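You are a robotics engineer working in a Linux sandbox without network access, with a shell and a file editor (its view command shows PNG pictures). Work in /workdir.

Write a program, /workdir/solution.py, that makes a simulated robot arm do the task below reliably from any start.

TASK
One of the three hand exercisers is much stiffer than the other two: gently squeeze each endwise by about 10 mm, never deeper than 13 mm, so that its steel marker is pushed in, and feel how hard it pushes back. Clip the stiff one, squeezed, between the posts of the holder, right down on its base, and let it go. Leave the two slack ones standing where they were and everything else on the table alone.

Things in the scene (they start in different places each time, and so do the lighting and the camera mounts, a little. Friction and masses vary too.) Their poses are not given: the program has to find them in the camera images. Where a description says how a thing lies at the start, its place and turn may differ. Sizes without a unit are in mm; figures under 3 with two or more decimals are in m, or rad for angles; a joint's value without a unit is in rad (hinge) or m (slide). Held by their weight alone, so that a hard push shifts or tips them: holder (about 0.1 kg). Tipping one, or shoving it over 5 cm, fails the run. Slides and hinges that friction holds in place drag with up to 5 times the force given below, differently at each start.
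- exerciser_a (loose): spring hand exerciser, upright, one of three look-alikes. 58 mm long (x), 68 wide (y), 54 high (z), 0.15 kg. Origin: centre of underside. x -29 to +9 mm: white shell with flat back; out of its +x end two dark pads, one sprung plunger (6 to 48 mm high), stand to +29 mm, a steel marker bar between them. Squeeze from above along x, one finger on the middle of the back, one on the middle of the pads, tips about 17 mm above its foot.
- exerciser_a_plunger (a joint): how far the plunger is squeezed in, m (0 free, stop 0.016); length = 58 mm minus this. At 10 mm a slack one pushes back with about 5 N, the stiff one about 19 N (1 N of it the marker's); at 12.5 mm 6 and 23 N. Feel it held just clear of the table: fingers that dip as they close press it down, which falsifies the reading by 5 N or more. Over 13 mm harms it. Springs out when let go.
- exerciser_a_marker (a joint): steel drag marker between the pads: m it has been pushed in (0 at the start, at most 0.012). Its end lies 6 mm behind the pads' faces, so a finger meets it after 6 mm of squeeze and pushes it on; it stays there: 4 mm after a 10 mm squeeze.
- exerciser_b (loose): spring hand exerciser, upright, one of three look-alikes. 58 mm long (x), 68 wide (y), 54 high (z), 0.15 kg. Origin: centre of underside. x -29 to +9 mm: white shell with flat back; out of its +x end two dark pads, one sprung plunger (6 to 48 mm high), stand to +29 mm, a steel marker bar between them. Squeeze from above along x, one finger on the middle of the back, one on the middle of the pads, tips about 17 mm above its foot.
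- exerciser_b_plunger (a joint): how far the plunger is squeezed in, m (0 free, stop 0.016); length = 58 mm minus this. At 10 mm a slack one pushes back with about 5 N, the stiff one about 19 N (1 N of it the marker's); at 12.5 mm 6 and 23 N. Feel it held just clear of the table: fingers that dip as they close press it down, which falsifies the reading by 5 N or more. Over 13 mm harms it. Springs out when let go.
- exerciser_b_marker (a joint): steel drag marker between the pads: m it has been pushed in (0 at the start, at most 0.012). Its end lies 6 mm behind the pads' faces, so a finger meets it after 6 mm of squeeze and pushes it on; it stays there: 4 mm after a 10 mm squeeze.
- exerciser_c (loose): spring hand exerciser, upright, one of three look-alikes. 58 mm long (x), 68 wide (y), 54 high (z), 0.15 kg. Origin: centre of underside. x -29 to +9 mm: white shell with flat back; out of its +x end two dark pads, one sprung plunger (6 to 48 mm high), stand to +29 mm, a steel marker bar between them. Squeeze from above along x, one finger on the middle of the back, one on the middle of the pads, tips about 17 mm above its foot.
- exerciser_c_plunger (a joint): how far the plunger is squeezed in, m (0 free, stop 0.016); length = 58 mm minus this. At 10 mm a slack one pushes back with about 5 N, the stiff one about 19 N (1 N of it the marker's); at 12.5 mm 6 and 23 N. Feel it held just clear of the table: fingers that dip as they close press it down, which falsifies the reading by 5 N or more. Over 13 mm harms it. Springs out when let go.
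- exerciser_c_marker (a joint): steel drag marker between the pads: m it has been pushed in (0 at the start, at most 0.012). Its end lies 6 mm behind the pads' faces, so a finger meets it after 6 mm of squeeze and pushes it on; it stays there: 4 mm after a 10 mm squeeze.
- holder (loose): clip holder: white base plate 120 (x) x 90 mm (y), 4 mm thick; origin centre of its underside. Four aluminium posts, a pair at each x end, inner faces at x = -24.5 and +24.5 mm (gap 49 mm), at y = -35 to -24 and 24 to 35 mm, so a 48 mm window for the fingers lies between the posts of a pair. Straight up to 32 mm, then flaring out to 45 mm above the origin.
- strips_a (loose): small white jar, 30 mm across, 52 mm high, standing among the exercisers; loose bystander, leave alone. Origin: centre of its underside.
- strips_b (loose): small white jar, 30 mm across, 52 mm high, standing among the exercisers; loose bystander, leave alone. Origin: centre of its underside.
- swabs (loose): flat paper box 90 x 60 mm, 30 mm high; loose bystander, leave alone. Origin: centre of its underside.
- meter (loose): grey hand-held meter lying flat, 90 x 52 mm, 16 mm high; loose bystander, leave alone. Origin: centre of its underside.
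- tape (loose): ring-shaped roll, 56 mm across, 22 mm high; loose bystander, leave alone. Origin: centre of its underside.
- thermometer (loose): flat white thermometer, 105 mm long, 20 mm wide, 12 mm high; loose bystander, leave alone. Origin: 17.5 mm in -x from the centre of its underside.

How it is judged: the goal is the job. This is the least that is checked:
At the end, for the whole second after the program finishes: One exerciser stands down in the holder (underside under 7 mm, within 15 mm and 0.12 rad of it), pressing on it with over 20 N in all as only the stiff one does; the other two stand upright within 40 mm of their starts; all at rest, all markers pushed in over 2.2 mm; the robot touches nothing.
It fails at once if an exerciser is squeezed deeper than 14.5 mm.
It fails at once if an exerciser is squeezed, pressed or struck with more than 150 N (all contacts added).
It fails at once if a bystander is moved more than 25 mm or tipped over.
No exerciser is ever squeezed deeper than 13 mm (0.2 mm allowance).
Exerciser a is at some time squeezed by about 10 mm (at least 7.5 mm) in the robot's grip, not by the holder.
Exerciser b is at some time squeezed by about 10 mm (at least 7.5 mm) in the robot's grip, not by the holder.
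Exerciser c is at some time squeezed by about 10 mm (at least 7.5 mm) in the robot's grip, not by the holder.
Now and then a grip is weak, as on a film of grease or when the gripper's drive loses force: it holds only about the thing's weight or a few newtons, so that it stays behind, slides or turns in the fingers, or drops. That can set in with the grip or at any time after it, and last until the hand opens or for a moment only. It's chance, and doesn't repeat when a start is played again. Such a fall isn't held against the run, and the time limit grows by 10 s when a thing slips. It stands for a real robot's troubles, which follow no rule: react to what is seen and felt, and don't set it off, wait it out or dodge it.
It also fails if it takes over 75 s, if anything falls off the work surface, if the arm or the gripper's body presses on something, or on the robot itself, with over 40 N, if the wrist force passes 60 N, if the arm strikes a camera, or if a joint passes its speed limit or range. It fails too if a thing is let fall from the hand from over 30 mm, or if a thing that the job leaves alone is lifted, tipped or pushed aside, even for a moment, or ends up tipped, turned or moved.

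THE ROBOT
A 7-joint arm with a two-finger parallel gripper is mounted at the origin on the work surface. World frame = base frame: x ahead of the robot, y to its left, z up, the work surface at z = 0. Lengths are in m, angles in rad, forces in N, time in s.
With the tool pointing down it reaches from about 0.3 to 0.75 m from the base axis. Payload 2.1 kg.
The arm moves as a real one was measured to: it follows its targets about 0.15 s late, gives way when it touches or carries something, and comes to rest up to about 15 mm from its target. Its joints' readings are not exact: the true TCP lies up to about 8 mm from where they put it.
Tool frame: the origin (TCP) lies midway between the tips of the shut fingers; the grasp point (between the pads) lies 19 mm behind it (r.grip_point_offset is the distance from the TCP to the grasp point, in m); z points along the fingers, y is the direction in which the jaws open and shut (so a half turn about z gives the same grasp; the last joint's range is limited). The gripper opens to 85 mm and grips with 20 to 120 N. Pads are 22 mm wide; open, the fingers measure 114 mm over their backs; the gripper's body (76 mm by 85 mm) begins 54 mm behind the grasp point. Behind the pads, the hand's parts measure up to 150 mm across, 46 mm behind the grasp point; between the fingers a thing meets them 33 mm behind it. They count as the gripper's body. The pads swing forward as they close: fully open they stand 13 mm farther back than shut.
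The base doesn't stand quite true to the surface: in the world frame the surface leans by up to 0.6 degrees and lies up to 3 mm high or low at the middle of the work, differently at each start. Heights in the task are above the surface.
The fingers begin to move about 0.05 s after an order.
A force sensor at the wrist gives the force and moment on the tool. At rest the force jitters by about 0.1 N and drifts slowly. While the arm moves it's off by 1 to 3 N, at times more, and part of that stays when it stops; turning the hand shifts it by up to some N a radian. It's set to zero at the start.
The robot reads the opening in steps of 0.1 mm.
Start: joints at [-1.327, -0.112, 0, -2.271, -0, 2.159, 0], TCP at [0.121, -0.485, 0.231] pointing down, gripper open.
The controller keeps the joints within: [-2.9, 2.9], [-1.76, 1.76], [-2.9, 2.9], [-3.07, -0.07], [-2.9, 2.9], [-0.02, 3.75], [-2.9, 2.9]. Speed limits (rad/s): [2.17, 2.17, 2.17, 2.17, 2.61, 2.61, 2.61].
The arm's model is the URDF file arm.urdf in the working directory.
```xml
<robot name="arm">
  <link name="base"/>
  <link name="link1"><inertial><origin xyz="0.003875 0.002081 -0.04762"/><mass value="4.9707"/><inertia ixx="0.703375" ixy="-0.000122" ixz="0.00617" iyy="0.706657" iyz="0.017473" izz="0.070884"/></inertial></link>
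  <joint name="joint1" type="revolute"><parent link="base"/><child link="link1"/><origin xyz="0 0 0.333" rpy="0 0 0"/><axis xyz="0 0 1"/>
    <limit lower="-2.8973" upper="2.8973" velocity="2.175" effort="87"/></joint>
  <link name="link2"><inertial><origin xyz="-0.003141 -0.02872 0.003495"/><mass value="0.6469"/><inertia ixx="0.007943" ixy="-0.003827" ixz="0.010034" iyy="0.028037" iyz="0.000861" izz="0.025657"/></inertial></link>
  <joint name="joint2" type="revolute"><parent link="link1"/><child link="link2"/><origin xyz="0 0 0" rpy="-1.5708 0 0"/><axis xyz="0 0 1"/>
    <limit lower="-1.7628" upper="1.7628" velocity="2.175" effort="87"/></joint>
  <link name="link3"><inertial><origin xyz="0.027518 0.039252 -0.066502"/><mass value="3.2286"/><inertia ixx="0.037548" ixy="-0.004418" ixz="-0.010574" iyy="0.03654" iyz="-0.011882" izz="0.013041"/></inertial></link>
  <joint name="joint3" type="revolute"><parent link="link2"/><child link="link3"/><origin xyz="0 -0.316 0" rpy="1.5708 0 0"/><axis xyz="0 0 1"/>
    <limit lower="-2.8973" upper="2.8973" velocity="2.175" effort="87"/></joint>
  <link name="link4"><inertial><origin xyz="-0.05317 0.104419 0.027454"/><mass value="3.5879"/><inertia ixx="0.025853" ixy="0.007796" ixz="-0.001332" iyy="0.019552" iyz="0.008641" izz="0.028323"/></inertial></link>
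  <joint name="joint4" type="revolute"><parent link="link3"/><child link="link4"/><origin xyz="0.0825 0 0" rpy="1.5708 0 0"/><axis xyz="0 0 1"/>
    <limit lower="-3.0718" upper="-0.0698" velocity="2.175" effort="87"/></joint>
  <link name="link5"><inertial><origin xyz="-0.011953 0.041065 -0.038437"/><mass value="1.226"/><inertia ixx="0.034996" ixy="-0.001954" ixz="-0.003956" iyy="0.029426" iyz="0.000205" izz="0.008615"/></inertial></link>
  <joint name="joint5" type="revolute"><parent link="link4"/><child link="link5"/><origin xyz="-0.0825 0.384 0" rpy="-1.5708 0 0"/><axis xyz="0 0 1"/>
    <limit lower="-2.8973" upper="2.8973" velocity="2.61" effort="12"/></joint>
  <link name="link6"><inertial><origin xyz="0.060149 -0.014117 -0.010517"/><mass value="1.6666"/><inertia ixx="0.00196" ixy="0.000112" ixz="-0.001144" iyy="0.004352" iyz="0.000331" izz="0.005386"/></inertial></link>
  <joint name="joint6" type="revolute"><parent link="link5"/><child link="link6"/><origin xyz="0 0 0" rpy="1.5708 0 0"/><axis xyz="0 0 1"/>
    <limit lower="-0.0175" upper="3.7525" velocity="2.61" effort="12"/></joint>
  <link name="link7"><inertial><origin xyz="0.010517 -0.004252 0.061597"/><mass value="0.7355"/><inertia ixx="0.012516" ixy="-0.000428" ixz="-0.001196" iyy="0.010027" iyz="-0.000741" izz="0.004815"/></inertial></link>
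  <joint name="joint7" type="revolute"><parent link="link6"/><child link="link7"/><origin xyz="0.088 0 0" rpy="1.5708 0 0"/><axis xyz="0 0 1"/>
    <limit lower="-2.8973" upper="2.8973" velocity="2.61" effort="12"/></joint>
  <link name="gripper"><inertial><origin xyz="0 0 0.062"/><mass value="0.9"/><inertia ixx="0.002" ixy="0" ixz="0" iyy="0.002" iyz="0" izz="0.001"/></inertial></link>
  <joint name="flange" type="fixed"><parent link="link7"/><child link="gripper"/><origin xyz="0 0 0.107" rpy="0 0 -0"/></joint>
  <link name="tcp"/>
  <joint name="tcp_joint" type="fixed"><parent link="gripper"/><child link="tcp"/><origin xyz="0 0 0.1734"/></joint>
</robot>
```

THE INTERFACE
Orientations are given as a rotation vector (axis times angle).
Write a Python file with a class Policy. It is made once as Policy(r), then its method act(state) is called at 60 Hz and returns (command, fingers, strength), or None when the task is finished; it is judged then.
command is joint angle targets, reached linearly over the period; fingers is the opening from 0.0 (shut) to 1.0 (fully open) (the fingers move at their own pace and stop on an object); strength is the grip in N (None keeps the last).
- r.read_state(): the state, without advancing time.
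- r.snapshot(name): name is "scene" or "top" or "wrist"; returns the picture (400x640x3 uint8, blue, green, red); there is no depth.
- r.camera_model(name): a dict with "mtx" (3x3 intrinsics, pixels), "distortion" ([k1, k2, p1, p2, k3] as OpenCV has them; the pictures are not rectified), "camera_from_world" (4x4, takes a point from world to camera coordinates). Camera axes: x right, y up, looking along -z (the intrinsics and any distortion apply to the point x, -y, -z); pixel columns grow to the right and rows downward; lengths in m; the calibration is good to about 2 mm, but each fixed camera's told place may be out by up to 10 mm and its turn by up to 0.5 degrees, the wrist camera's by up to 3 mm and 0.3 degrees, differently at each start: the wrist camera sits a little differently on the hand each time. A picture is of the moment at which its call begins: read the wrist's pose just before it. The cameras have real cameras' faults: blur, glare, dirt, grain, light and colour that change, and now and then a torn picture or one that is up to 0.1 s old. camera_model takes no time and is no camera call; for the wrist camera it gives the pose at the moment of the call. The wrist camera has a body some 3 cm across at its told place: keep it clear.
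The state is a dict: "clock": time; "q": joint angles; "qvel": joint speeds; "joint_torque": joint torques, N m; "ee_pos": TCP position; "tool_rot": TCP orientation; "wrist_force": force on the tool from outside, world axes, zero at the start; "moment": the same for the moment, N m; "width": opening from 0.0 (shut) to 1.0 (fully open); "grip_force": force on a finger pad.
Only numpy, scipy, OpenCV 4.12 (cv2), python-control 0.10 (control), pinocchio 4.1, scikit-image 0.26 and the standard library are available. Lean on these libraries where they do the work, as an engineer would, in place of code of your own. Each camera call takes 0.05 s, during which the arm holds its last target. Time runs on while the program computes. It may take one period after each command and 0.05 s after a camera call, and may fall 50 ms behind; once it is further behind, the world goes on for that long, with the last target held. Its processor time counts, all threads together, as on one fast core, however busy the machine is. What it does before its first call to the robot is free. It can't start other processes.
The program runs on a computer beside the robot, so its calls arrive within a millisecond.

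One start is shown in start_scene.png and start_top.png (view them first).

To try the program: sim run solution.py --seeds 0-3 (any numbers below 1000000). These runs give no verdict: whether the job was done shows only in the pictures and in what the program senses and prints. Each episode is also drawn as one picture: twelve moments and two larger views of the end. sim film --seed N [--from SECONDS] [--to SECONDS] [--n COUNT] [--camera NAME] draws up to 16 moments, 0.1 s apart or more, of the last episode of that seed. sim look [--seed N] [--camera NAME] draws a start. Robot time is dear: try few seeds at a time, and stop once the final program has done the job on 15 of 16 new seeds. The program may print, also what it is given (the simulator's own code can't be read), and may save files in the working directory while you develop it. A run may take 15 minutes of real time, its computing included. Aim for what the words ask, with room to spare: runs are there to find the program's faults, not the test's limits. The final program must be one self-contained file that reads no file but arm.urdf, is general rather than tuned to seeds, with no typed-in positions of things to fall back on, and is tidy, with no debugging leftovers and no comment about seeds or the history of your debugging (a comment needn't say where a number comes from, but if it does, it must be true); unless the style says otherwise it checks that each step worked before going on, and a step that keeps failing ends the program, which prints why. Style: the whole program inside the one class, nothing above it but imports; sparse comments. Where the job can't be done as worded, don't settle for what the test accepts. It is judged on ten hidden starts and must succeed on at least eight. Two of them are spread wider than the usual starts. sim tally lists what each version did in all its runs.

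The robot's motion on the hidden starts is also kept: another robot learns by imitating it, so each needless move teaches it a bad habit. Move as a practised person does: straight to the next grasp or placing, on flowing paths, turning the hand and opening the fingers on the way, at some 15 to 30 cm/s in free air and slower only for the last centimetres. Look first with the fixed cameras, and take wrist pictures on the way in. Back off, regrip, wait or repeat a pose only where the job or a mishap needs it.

View /workdir/start_scene.png

View /workdir/start_top.png

```bash
cd /workdir; ls -la; sim --help; nproc; python3 -V
```

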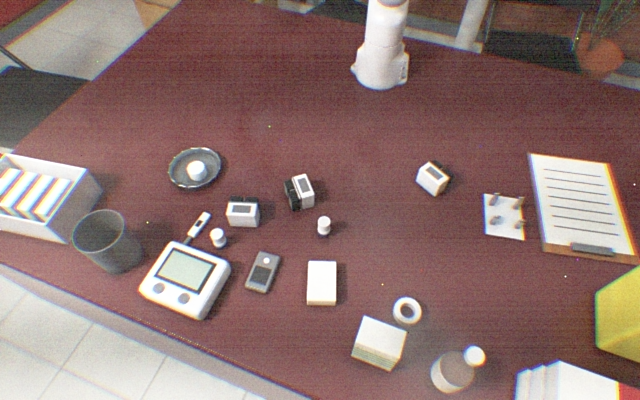

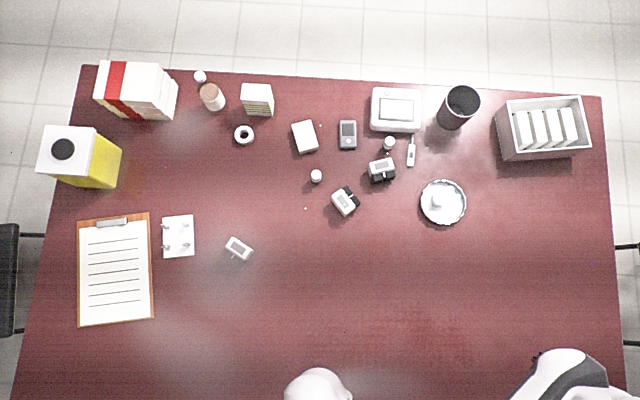

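```text
total 828
drwxr-xr-x  3 agent agent   4096 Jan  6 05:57 .
drwxr-xr-x 23 root  root    4096 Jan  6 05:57 ..
-rw-r--r--  1 agent agent   3563 Jan  1  1970 arm.urdf
drwxr-xr-x  2 agent agent   4096 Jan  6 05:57 pics
-rw-r--r--  1 agent agent 434501 Jan  1  1970 start_scene.png
-rw-r--r--  1 agent agent 389898 Jan  1  1970 start_top.png
usage: sim [-h] {run,look,film,tally} ...

positional arguments:
  {run,look,film,tally}

options:
  -h, --help            show this help message and exit
4
Python 3.13.15
```

```bash
cd /workdir; for c in run look film tally; do sim $c --help; done; ls pics; for s in 1 2 3; do sim look --seed $s; done; sim look --seed 1 --camera wrist; ls pics
```

```text
usage: sim run [-h] [--seeds SEEDS] [--film] program

positional arguments:
  program

options:
  -h, --help     show this help message and exit
  --seeds SEEDS
  --film
usage: sim look [-h] [--seed SEED] [--camera CAMERA]

options:
  -h, --help       show this help message and exit
  --seed SEED
  --camera CAMERA
usage: sim film [-h] [--seed SEED] [--from START] [--to STOP] [--n N]
                [--camera CAMERA]

options:
  -h, --help       show this help message and exit
  --seed SEED
  --from START
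  --to STOP
  --n N
  --camera CAMERA
usage: sim tally [-h] [program]

positional arguments:
  program

options:
  -h, --help  show this help message and exit
picture: /workdir/pics/look_1.png
picture: /workdir/pics/look_2.png
picture: /workdir/pics/look_3.png
picture: /workdir/pics/look_4.png
look_1.png
look_2.png
look_3.png
look_4.png
```

View /workdir/pics/look_1.png

View /workdir/pics/look_2.png

View /workdir/pics/look_4.png

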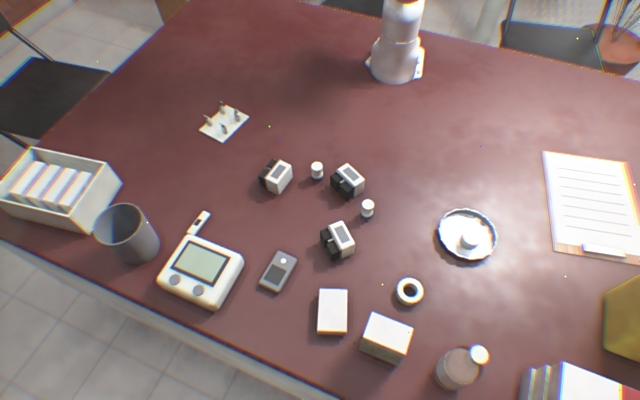

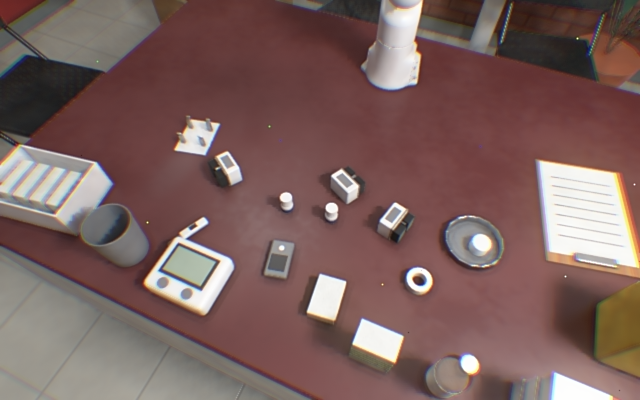

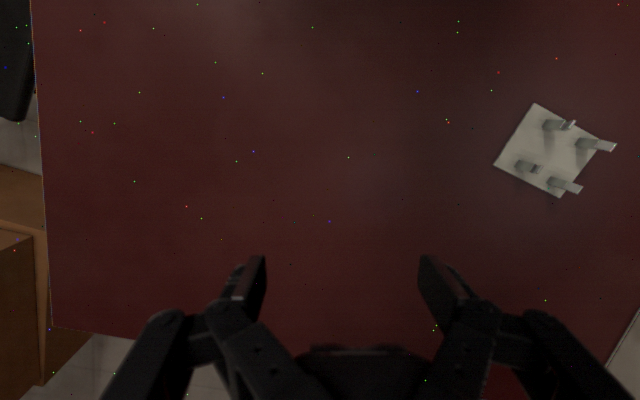

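```bash
cd /workdir; mkdir -p dev data; cat > dev/grab.py <<'E'
import numpy as np, pickle, time, os
class Policy:
    def __init__(s,r): s.r=r
    def act(s,st):
        r=s.r; d={'st':st}
        for n in ('scene','top','wrist'):
            d[n]=[r.snapshot(n) for _ in range(2)]; d[n+'_m']=r.camera_model(n)
        k=len([f for f in os.listdir('data') if f.startswith('g')])
        name='data/g%d_%d.pkl'%(time.time()*1000%1e9,os.getpid())
        pickle.dump(d,open(name,'wb'))
        print(name)
        if 1:
            np.set_printoptions(precision=4,suppress=True)
            print(st, r.grip_point_offset,[a for a in dir(r) if a[0]!='_'])
            for n in ('scene','top','wrist'): print(n,d[n+'_m'])
        return None
E
time sim run dev/grab.py --seeds 0-1; ls data pics
```

```text
seed 0: ran (1.6 s)
  peaks (forces smoothed over 0.04 s; joint_speed as a share of its limit): {'wrist_N': 0.1, 'joint_speed': 0.0}
  printed:
    data/g215137425_1127.pkl
    {'clock': 0.0, 'q': array([-1.327 , -0.1093,  0.    , -2.2705, -0.    ,  2.1593,  0.    ]), 'qvel': array([-0.0013, -0.0007, -0.0011, -0.0008,  0.0004,  0.0004,  0.0002]), 'joint_torque': array([ -0.0988, -26.5999,  -0.1297,  22.7775,   0.5757,   2.5528,
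            -0.0119]), 'ee_pos': array([ 0.1207, -0.4851,  0.2303]), 'tool_rot': array([-2.4742,  1.9341,  0.0023]), 'wrist_force': array([0., 0., 0.]), 'moment': array([-0.0037, -0.0024, -0.0056]), 'grip_force': 0.0, 'width': 0.9994145199063231} 0.0187 ['Unreachable', 'camera_model', 'grip_point_offset', 'read_state', 'snapshot']
    scene {'mtx': array([[390.7 ,   0.  , 324.14],
           [  0.  , 390.15, 202.49],
           [  0.  ,   0.  ,   1.  ]]), 'distortion': array([-0.0551,  0.0623, -0.0006,  0.0009, -0.0206]), 'camera_from_world': array([[-0.3514,  0.9361,  0.0149,  0.187 ],
           [-0.7739, -0.2994,  0.5581,  0.4036],
           [ 0.5269,  0.1846,  0.8296, -1.2819],
           [ 0.    ,  0.    ,  0.    ,  1.    ]])}
    top {'mtx': array([[391.58,   0.  , 319.92],
           [  0.  , 391.13, 198.51],
           [  0.  ,   0.  ,   1.  ]]), 'distortion': array([-0.0539,  0.0591, -0.0008,  0.0007, -0.0192]), 'camera_from_world': array([[ 0.0192, -0.9998, -0.0022, -0.0036],
           [ 0.9769,  0.0183,  0.2131, -0.5513],
           [-0.213 , -0.0063,  0.977 , -1.0762],
           [ 0.    ,  0.    ,  0.    ,  1.    ]])}
    wrist {'mtx': array([[268.5133,   0.    , 319.5   ],
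           [  0.    , 268.5133, 199.5   ],
           [  0.    ,   0.    ,   1.    ]]), 'distortion': array([0., 0., 0., 0., 0.]), 'camera_from_world': array([[ 0.9699,  0.2433, -0.0005,  0.0142],
           [-0.2304,  0.9176, -0.3238,  0.5139],
           [-0.0783,  0.3142,  0.9461, -0.2179],
           [ 0.    ,  0.    ,  0.    ,  1.    ]])}
seed 1: ran (1.6 s)
  peaks (forces smoothed over 0.04 s; joint_speed as a share of its limit): {'wrist_N': 0.07, 'joint_speed': 0.0}
  printed:
    data/g215135588_1126.pkl
    {'clock': 0.0, 'q': array([-1.327 , -0.1093, -0.    , -2.2705,  0.    ,  2.1593, -0.    ]), 'qvel': array([-0.0011, -0.0002,  0.001 ,  0.0005,  0.0006,  0.0003,  0.0007]), 'joint_torque': array([  0.1628, -26.628 ,   0.1778,  22.8257,   0.6384,   2.5709,
            -0.0139]), 'ee_pos': array([ 0.1207, -0.4851,  0.2303]), 'tool_rot': array([-2.4742,  1.9341,  0.0023]), 'wrist_force': array([0., 0., 0.]), 'moment': array([ 0.0055, -0.0127,  0.0037]), 'grip_force': 0.0, 'width': 0.9994145199063231} 0.0187 ['Unreachable', 'camera_model', 'grip_point_offset', 'read_state', 'snapshot']
    scene {'mtx': array([[390.7 ,   0.  , 324.14],
           [  0.  , 390.15, 202.49],
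           [  0.  ,   0.  ,   1.  ]]), 'distortion': array([-0.0551,  0.0623, -0.0006,  0.0009, -0.0206]), 'camera_from_world': array([[-0.3926,  0.9197, -0.0067,  0.2236],
           [-0.7765, -0.3275,  0.5382,  0.4373],
           [ 0.4928,  0.2165,  0.8428, -1.2556],
           [ 0.    ,  0.    ,  0.    ,  1.    ]])}
    top {'mtx': array([[391.58,   0.  , 319.92],
           [  0.  , 391.13, 198.51],
           [  0.  ,   0.  ,   1.  ]]), 'distortion': array([-0.0539,  0.0591, -0.0008,  0.0007, -0.0192]), 'camera_from_world': array([[-0.1133, -0.9936, -0.0024,  0.067 ],
           [ 0.9708, -0.1112,  0.2128, -0.5448],
           [-0.2117,  0.0218,  0.9771, -1.055 ],
           [ 0.    ,  0.    ,  0.    ,  1.    ]])}
    wrist {'mtx': array([[268.5133,   0.    , 319.5   ],
           [  0.    , 268.5133, 199.5   ],
           [  0.    ,   0.    ,   1.    ]]), 'distortion': array([0., 0., 0., 0., 0.]), 'camera_from_world': array([[ 0.9699,  0.2433, -0.0005,  0.0142],
           [-0.2304,  0.9176, -0.3238,  0.5139],
           [-0.0783,  0.3142,  0.9461, -0.2179],
           [ 0.    ,  0.    ,  0.    ,  1.    ]])}
2 run
data:
g215135588_1126.pkl
g215137425_1127.pkl

pics:
look_1.png
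look_2.png
look_3.png
look_4.png

real	0m11.311s
user	0m0.066s
sys	0m0.016s
```

```bash
cd /workdir; sed -i 's/if 1:/if 0:/' dev/grab.py; sim run dev/grab.py --seeds 2-23 > dev/g.log; python3 - <<'E'
import re,os
os.rename('data/g215137425_1127.pkl','data/s0.pkl');os.rename('data/g215135588_1126.pkl','data/s1.pkl')
for s,f in re.findall(r'seed (\d+):.*?(data/g\S+)',open('dev/g.log').read(),re.S): os.rename(f,f'data/s{s}.pkl')
import pickle,cv2,numpy as np
def rect(d,n,z=0.03):
    m=d[n+'_m'];T=m['camera_from_world']
    X,Y=np.meshgrid(np.arange(0.85,0.15,-.002),np.arange(.55,-.55,-.002),indexing='ij')
    P=np.stack([X,Y,0*X+z],-1).reshape(-1,3)@T[:3,:3].T+T[:3,3]
    uv=cv2.projectPoints(P*[1,-1,-1],np.zeros(3),np.zeros(3),m['mtx'],m['distortion'])[0].reshape(*X.shape,2).astype('f4')
    return cv2.remap(d[n][0],uv,None,cv2.INTER_CUBIC)
for k in range(2):
    ims=[rect(pickle.load(open(f'data/s{s}.pkl','rb')),'top') for s in range(12*k,12*k+12)]
    cv2.imwrite(f'pics/m{k}.png',np.vstack([np.hstack(ims[i:i+3]) for i in range(0,12,3)]))
E
```

View /workdir/pics/m0.png

View /workdir/pics/m1.png

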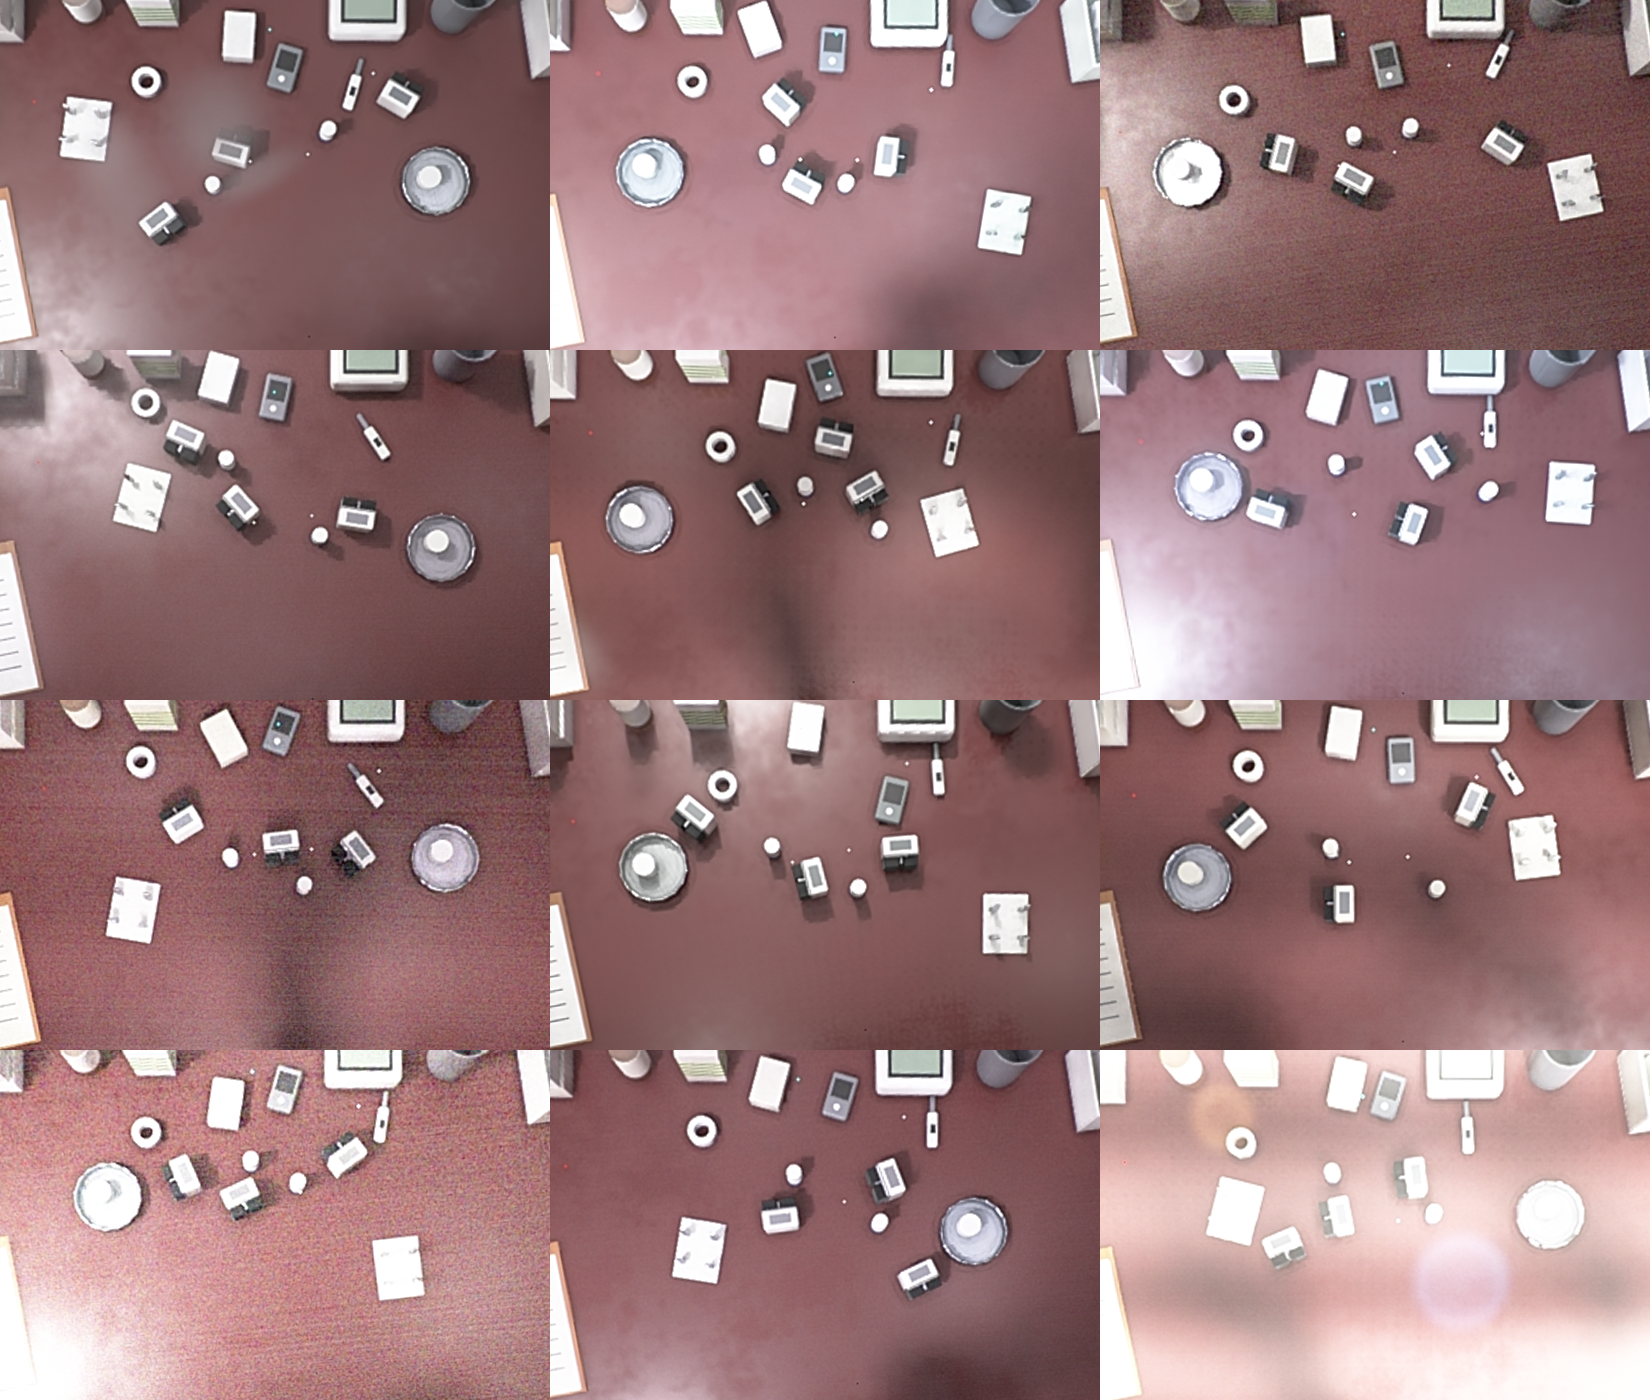

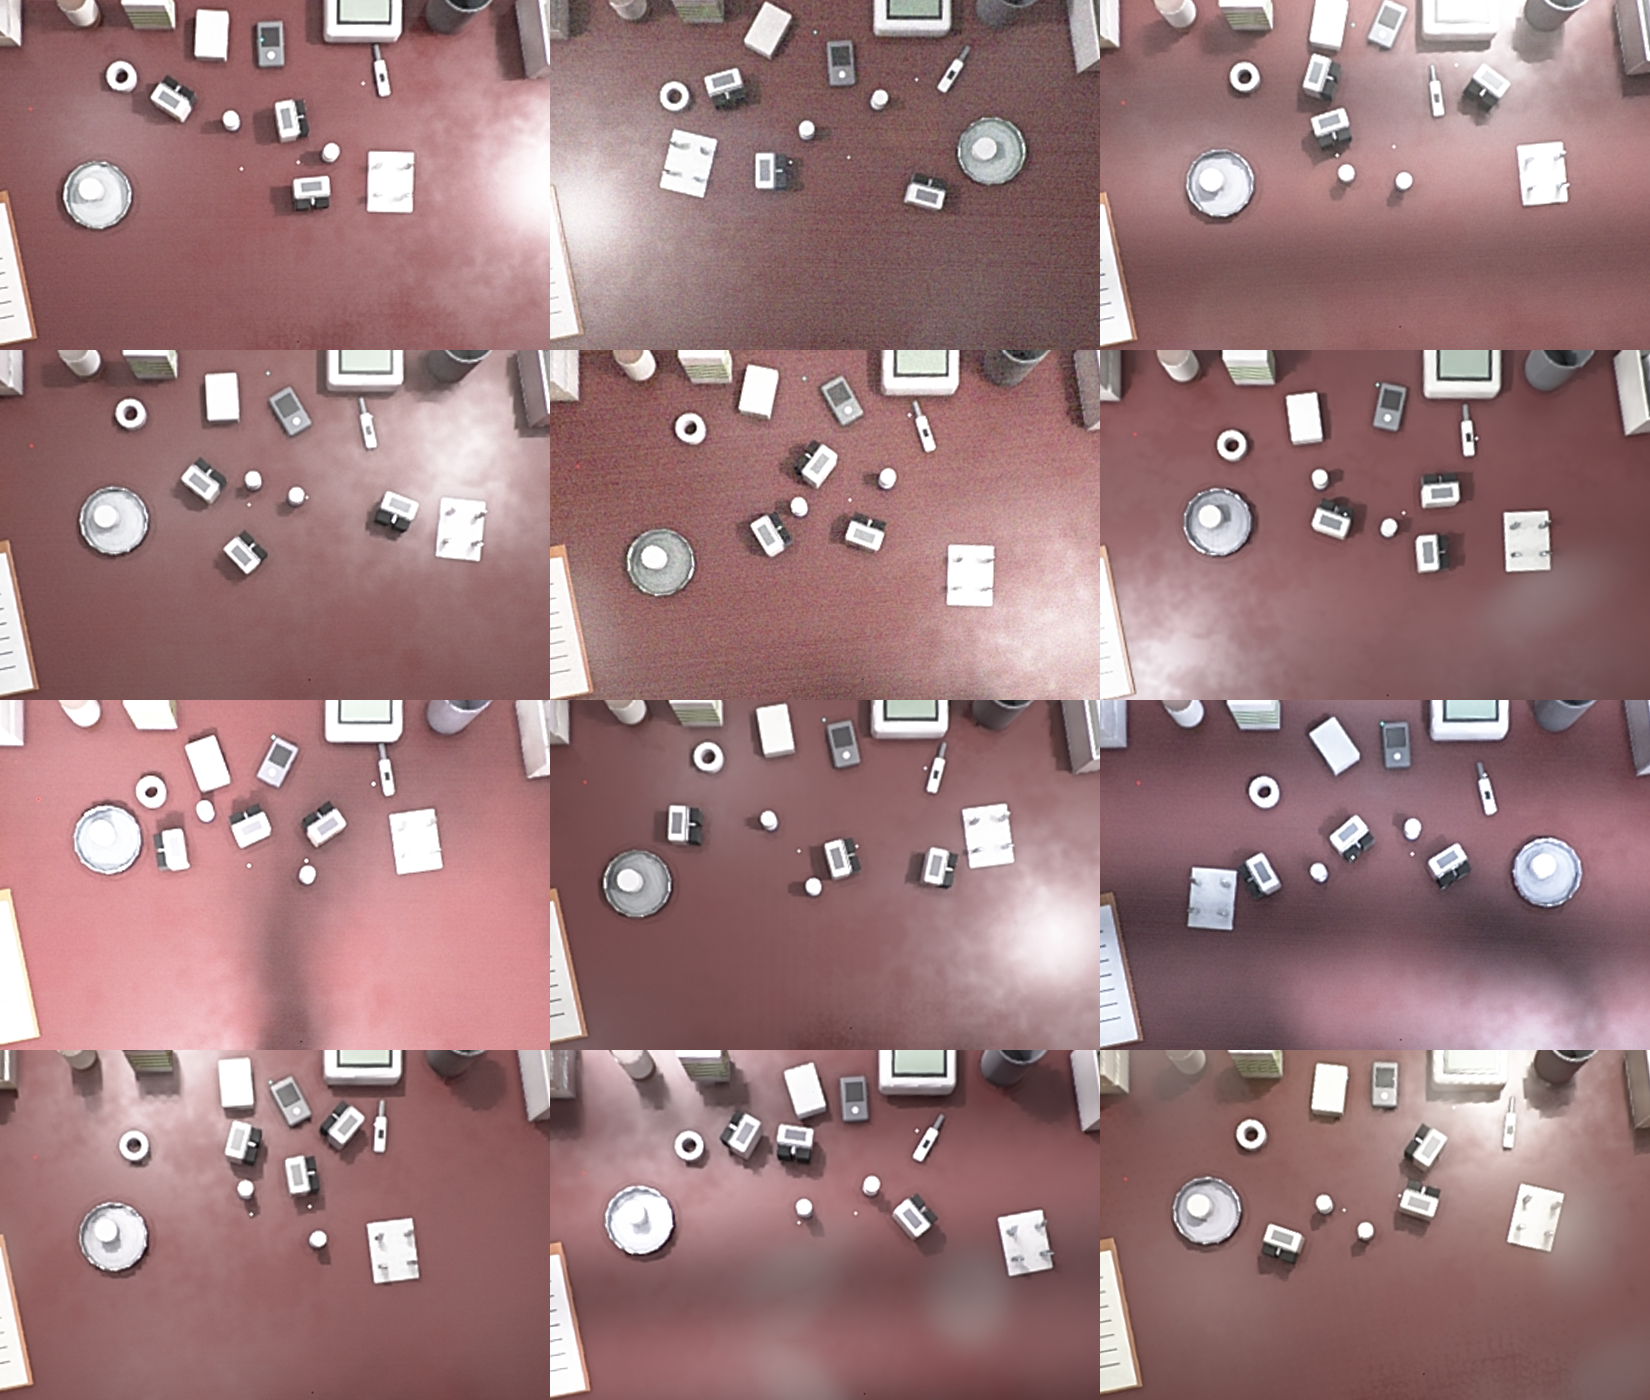

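```bash
cd /workdir; cat > dev/common.py <<'E'
import pickle,cv2,numpy as np
np.set_printoptions(precision=4,suppress=True,linewidth=170)
def load(f): return pickle.load(open(f,'rb'))
def proj(m,P):
    T=m['camera_from_world'];P=P.reshape(-1,3)@T[:3,:3].T+T[:3,3]
    return cv2.projectPoints(P*[1,-1,-1],np.zeros(3),np.zeros(3),m['mtx'],m['distortion'])[0].reshape(-1,2)
def rect(im,m,c,z,h,s):
    X,Y=np.meshgrid(c[0]+np.arange(h,-h,-s),c[1]+np.arange(h,-h,-s),indexing='ij')
    return cv2.remap(im,proj(m,np.stack([X,Y,0*X+z],-1)).reshape(*X.shape,2).astype('f4'),None,cv2.INTER_CUBIC)
E
python3 - <<'E'
import sys;sys.path.insert(0,'dev')
from common import *
from scipy.spatial.transform import Rotation as R
d=load('data/s1.pkl')
T=np.eye(4);T[:3,:3]=R.from_rotvec(d['st']['tool_rot']).as_matrix();T[:3,3]=d['st']['ee_pos']
print(np.linalg.inv(T)@np.linalg.inv(d['wrist_m']['camera_from_world']))
cs=[(.645,.085),(.48,.045),(.538,-.128),(.408,-.36)]
cv2.imwrite('pics/a.png',np.vstack([np.hstack([rect(d[n][0],d[n+'_m'],c,z,.08,.0004) for c,z in zip(cs,(.054,.054,.054,.004))]) for n in('top','scene')]))
E
```

View /workdir/pics/a.png

```text
[[-0.002  -0.9455 -0.3256 -0.0845]
 [-1.      0.0021  0.0001  0.0132]
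 [ 0.0005  0.3256 -0.9455 -0.1421]
 [ 0.      0.      0.      1.    ]]
```

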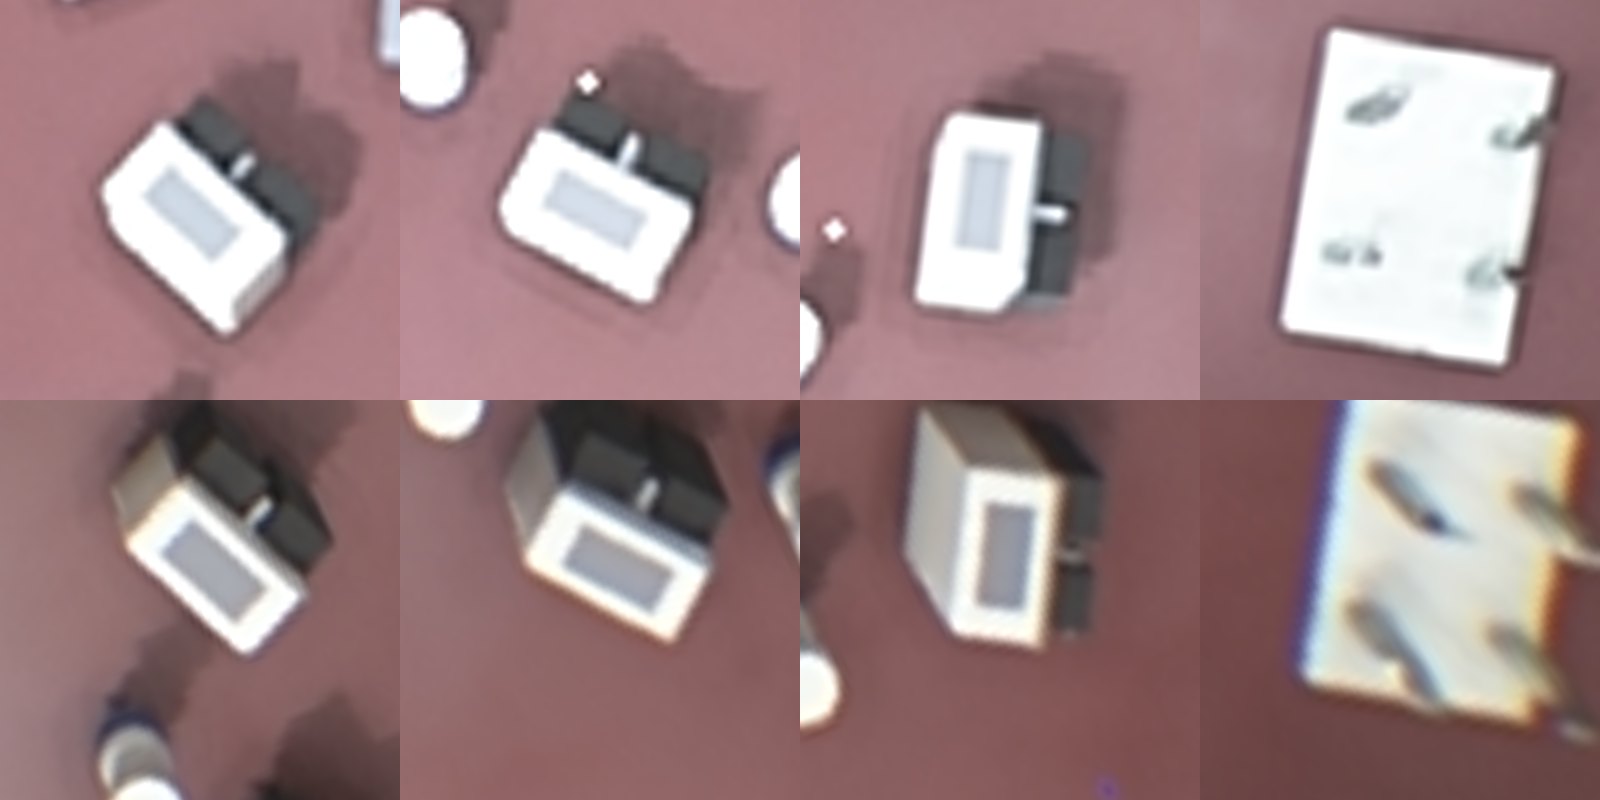

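```bash
cd /workdir; cat > dev/coarse.py <<'E'
import sys,time;sys.path.insert(0,'dev')
from common import *
cv2.setNumThreads(1)
S=.003
gx=np.arange(.2,.83,S);gy=np.arange(-.57,.57,S)
G=np.stack(np.meshgrid(gx,gy,indexing='ij'),-1)
def pm(m,P):
    T=m['camera_from_world'];c=P@T[:3,:3].T+T[:3,3]
    x,y=c[...,0]/-c[...,2],c[...,1]/c[...,2]
    k1,k2,p1,p2,k3=m['distortion'];r=x*x+y*y;g=1+r*(k1+r*(k2+r*k3));K=m['mtx']
    return np.stack([K[0,0]*(x*g+2*p1*x*y+p2*(r+2*x*x))+K[0,2],K[1,1]*(y*g+2*p2*x*y+p1*(r+2*y*y))+K[1,2]],-1)
def tmpl(rects,yaws,n):
    out=[]
    a=(np.arange(3*(2*n+1))-(3*n+1))*S/3*1000
    X,Y=np.meshgrid(a,a,indexing='ij')
    for t in yaws:
        x=X*np.cos(t)+Y*np.sin(t);y=-X*np.sin(t)+Y*np.cos(t)
        v=np.zeros_like(x);w=v.copy()
        for x0,x1,hy,val,wt in rects:
            k=(x>x0)&(x<x1)&(abs(y)<hy);v[k]=val;w[k]=wt
        v,w=[cv2.resize(i,(2*n+1,)*2,interpolation=cv2.INTER_AREA) for i in (cv2.GaussianBlur(v,(0,0),2),w)]
        w/=w.sum();v-=(v*w).sum();v/=np.sqrt((v*v*w).sum())
        out.append(((v*w).astype('f4'),w.astype('f4')))
    return out
EY=np.arange(24)*np.pi/12;HY=np.arange(18)*np.pi/18
ET=tmpl([(-34,9,39,.3,.25),(9,27,31,0,.6),(9,23,3,.6,0),(-29,9,34,1,1),(-20,0,22,.45,2)],EY,17)
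HT=tmpl([(-72,72,57,0,1),(-60,60,45,1,1),(-45,45,39,1,.25)],HY,31)
def score(im,m,z,T,ch):
    I=cv2.remap(ch(im.astype('f4')),pm(m,np.dstack([G,np.full(G.shape[:2],z)])).astype('f4'),None,cv2.INTER_LINEAR,borderMode=cv2.BORDER_REPLICATE)
    I-=I.mean();I2=I*I;o=[]
    for t,w in T:
        a=cv2.filter2D(I,-1,w);o.append(cv2.filter2D(I,-1,t)/np.sqrt(cv2.filter2D(I2,-1,w)-a*a+25))
    return np.array(o)
def peaks(A,B,Y,n):
    Bd=np.array([cv2.dilate(b,np.ones((13,13))) for b in B])
    s=A+Bd;k=s.argmax(0);b=s.max(0);o=[]
    for _ in range(n):
        i,j=np.unravel_index(b.argmax(),b.shape);o.append((gx[i],gy[j],Y[k[i,j]],A[k[i,j],i,j],Bd[k[i,j],i,j]));cv2.circle(b,(int(j),int(i)),18,-9,-1)
    return np.array(o)
if __name__=='__main__':
  ims=[]
  for s in range(24):
    d=load(f'data/s{s}.pkl');t=time.time()
    e=peaks(*[score(d[n][0],d[n+'_m'],.054,ET,lambda i:i.mean(2)) for n in('top','scene')],EY,5)
    h=peaks(*[score(d[n][0],d[n+'_m'],.004,HT,lambda i:i[...,1].copy()) for n in('top','scene')],HY,4)
    print(s,'%.2f'%(time.time()-t),e[:,3].round(2),e[:,4].round(2),h[:,3].round(2),h[:,4].round(2),h[0,:3].round(2))
    im=rect(d['top'][0],d['top_m'],(.5,0),.054,.55,.002)
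    for q,c in [(x,(0,255,0)) for x in e[:3]]+[(h[0],(255,0,0))]:
        p=np.array([(.55-q[1])/.002,(1.05-q[0])/.002]);cv2.arrowedLine(im,p.astype(int),(p-30*np.array([np.sin(q[2]),np.cos(q[2])])).astype(int),c,2)
    ims.append(im[110:400,40:510])
  cv2.imwrite('pics/a.png',np.vstack([np.hstack(ims[i:i+4]) for i in range(0,24,4)]))
E
python3 dev/coarse.py
```

View /workdir/pics/a.png

```text
0 1.28 [0.93 0.86 0.83 0.76 0.74] [0.92 0.91 0.92 0.74 0.74] [0.9  0.67 0.6  0.68] [0.78 0.66 0.56 0.48] [0.6  0.39 2.97]
1 1.18 [0.87 0.85 0.83 0.72 0.74] [0.9  0.9  0.9  0.72 0.71] [0.95 0.72 0.6  0.62] [0.93 0.61 0.71 0.57] [ 0.41 -0.37  2.97]
2 1.17 [0.92 0.95 0.94 0.74 0.72] [0.91 0.87 0.87 0.7  0.71] [0.93 0.6  0.53 0.59] [0.91 0.56 0.58 0.51] [ 0.48 -0.41  0.17]
3 1.25 [0.93 0.86 0.88 0.74 0.72] [0.86 0.88 0.8  0.74 0.69] [0.83 0.61 0.64 0.66] [0.87 0.66 0.61 0.56] [0.56 0.27 2.79]
4 1.21 [0.95 0.88 0.91 0.78 0.75] [0.91 0.96 0.84 0.72 0.74] [0.91 0.72 0.64 0.66] [0.86 0.68 0.62 0.57] [ 0.51 -0.25  0.35]
5 1.16 [0.89 0.87 0.86 0.75 0.74] [0.91 0.89 0.89 0.74 0.73] [0.9  0.35 0.53 0.57] [0.87 0.93 0.64 0.58] [ 0.57 -0.4   0.  ]
6 1.16 [0.91 0.86 0.84 0.71 0.74] [0.87 0.87 0.86 0.77 0.74] [0.96 0.8  0.65 0.64] [0.72 0.61 0.68 0.58] [0.43 0.29 2.97]
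7 1.15 [0.95 0.9  0.86 0.68 0.72] [0.9  0.9  0.89 0.78 0.72] [0.93 0.64 0.58 0.64] [0.9  0.73 0.63 0.56] [ 0.41 -0.37  0.  ]
8 1.16 [0.93 0.94 0.74 0.74 0.83] [0.89 0.84 0.74 0.73 0.63] [0.92 0.74 0.6  0.68] [0.42 0.59 0.7  0.58] [ 0.56 -0.32  0.17]
9 1.16 [0.82 0.78 0.75 0.75 0.67] [0.89 0.83 0.84 0.74 0.76] [0.92 0.34 0.65 0.55] [0.89 0.95 0.59 0.62] [ 0.42 -0.25  0.17]
10 1.11 [0.87 0.89 0.88 0.75 0.75] [0.92 0.85 0.85 0.74 0.74] [0.95 0.39 0.65 0.59] [0.89 0.92 0.52 0.52] [0.45 0.26 2.97]
11 1.14 [0.79 0.77 0.75 0.73 0.71] [0.88 0.88 0.82 0.74 0.73] [0.88 0.54 0.66 0.52] [0.91 0.96 0.58 0.65] [0.53 0.29 2.97]
12 1.13 [0.92 0.87 0.89 0.72 0.73] [0.91 0.91 0.85 0.77 0.74] [0.93 0.67 0.69 0.73] [0.9  0.66 0.6  0.45] [ 0.49 -0.24  0.  ]
13 1.11 [0.94 0.92 0.93 0.75 0.76] [0.96 0.94 0.87 0.73 0.7 ] [0.88 0.66 0.48 0.54] [0.9  0.6  0.65 0.57] [0.53 0.28 2.97]
14 1.21 [0.89 0.87 0.75 0.72 0.71] [0.92 0.91 0.83 0.74 0.72] [0.87 0.83 0.69 0.55] [0.85 0.67 0.54 0.65] [ 0.51 -0.34  0.17]
15 1.22 [0.92 0.85 0.81 0.71 0.72] [0.85 0.83 0.86 0.76 0.73] [0.75 0.66 0.66 0.58] [0.9  0.66 0.61 0.6 ] [ 0.5  -0.38  2.97]
16 1.26 [0.91 0.85 0.84 0.73 0.67] [0.88 0.83 0.84 0.74 0.76] [0.83 0.62 0.53 0.54] [0.87 0.73 0.77 0.67] [ 0.4  -0.29  0.  ]
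17 1.25 [0.9  0.91 0.93 0.72 0.77] [0.86 0.84 0.81 0.73 0.68] [0.92 0.58 0.7  0.65] [0.9  0.81 0.67 0.69] [ 0.47 -0.31  0.  ]
18 1.16 [0.87 0.76 0.73 0.72 0.71] [0.86 0.81 0.74 0.72 0.72] [0.93 0.81 0.65 0.62] [0.91 0.67 0.65 0.61] [ 0.57 -0.29  0.17]
19 1.15 [0.93 0.93 0.9  0.71 0.73] [0.94 0.94 0.91 0.74 0.71] [0.92 0.73 0.58 0.67] [0.89 0.71 0.66 0.49] [ 0.58 -0.33  0.17]
20 1.13 [0.96 0.86 0.91 0.75 0.74] [0.93 0.88 0.78 0.75 0.72] [0.87 0.68 0.73 0.33] [0.89 0.63 0.51 0.9 ] [0.46 0.33 0.  ]
21 1.17 [0.89 0.86 0.89 0.77 0.7 ] [0.9  0.94 0.81 0.73 0.71] [0.91 0.61 0.56 0.41] [0.87 0.55 0.56 0.61] [ 0.45 -0.24  0.17]
22 1.23 [0.89 0.9  0.85 0.74 0.73] [0.9  0.84 0.89 0.74 0.67] [0.94 0.81 0.62 0.59] [0.92 0.59 0.65 0.64] [ 0.47 -0.41  0.17]
23 1.24 [0.88 0.89 0.82 0.72 0.72] [0.92 0.86 0.88 0.73 0.72] [0.9  0.56 0.56 0.39] [0.9  0.56 0.53 0.69] [ 0.52 -0.33  2.97]
```

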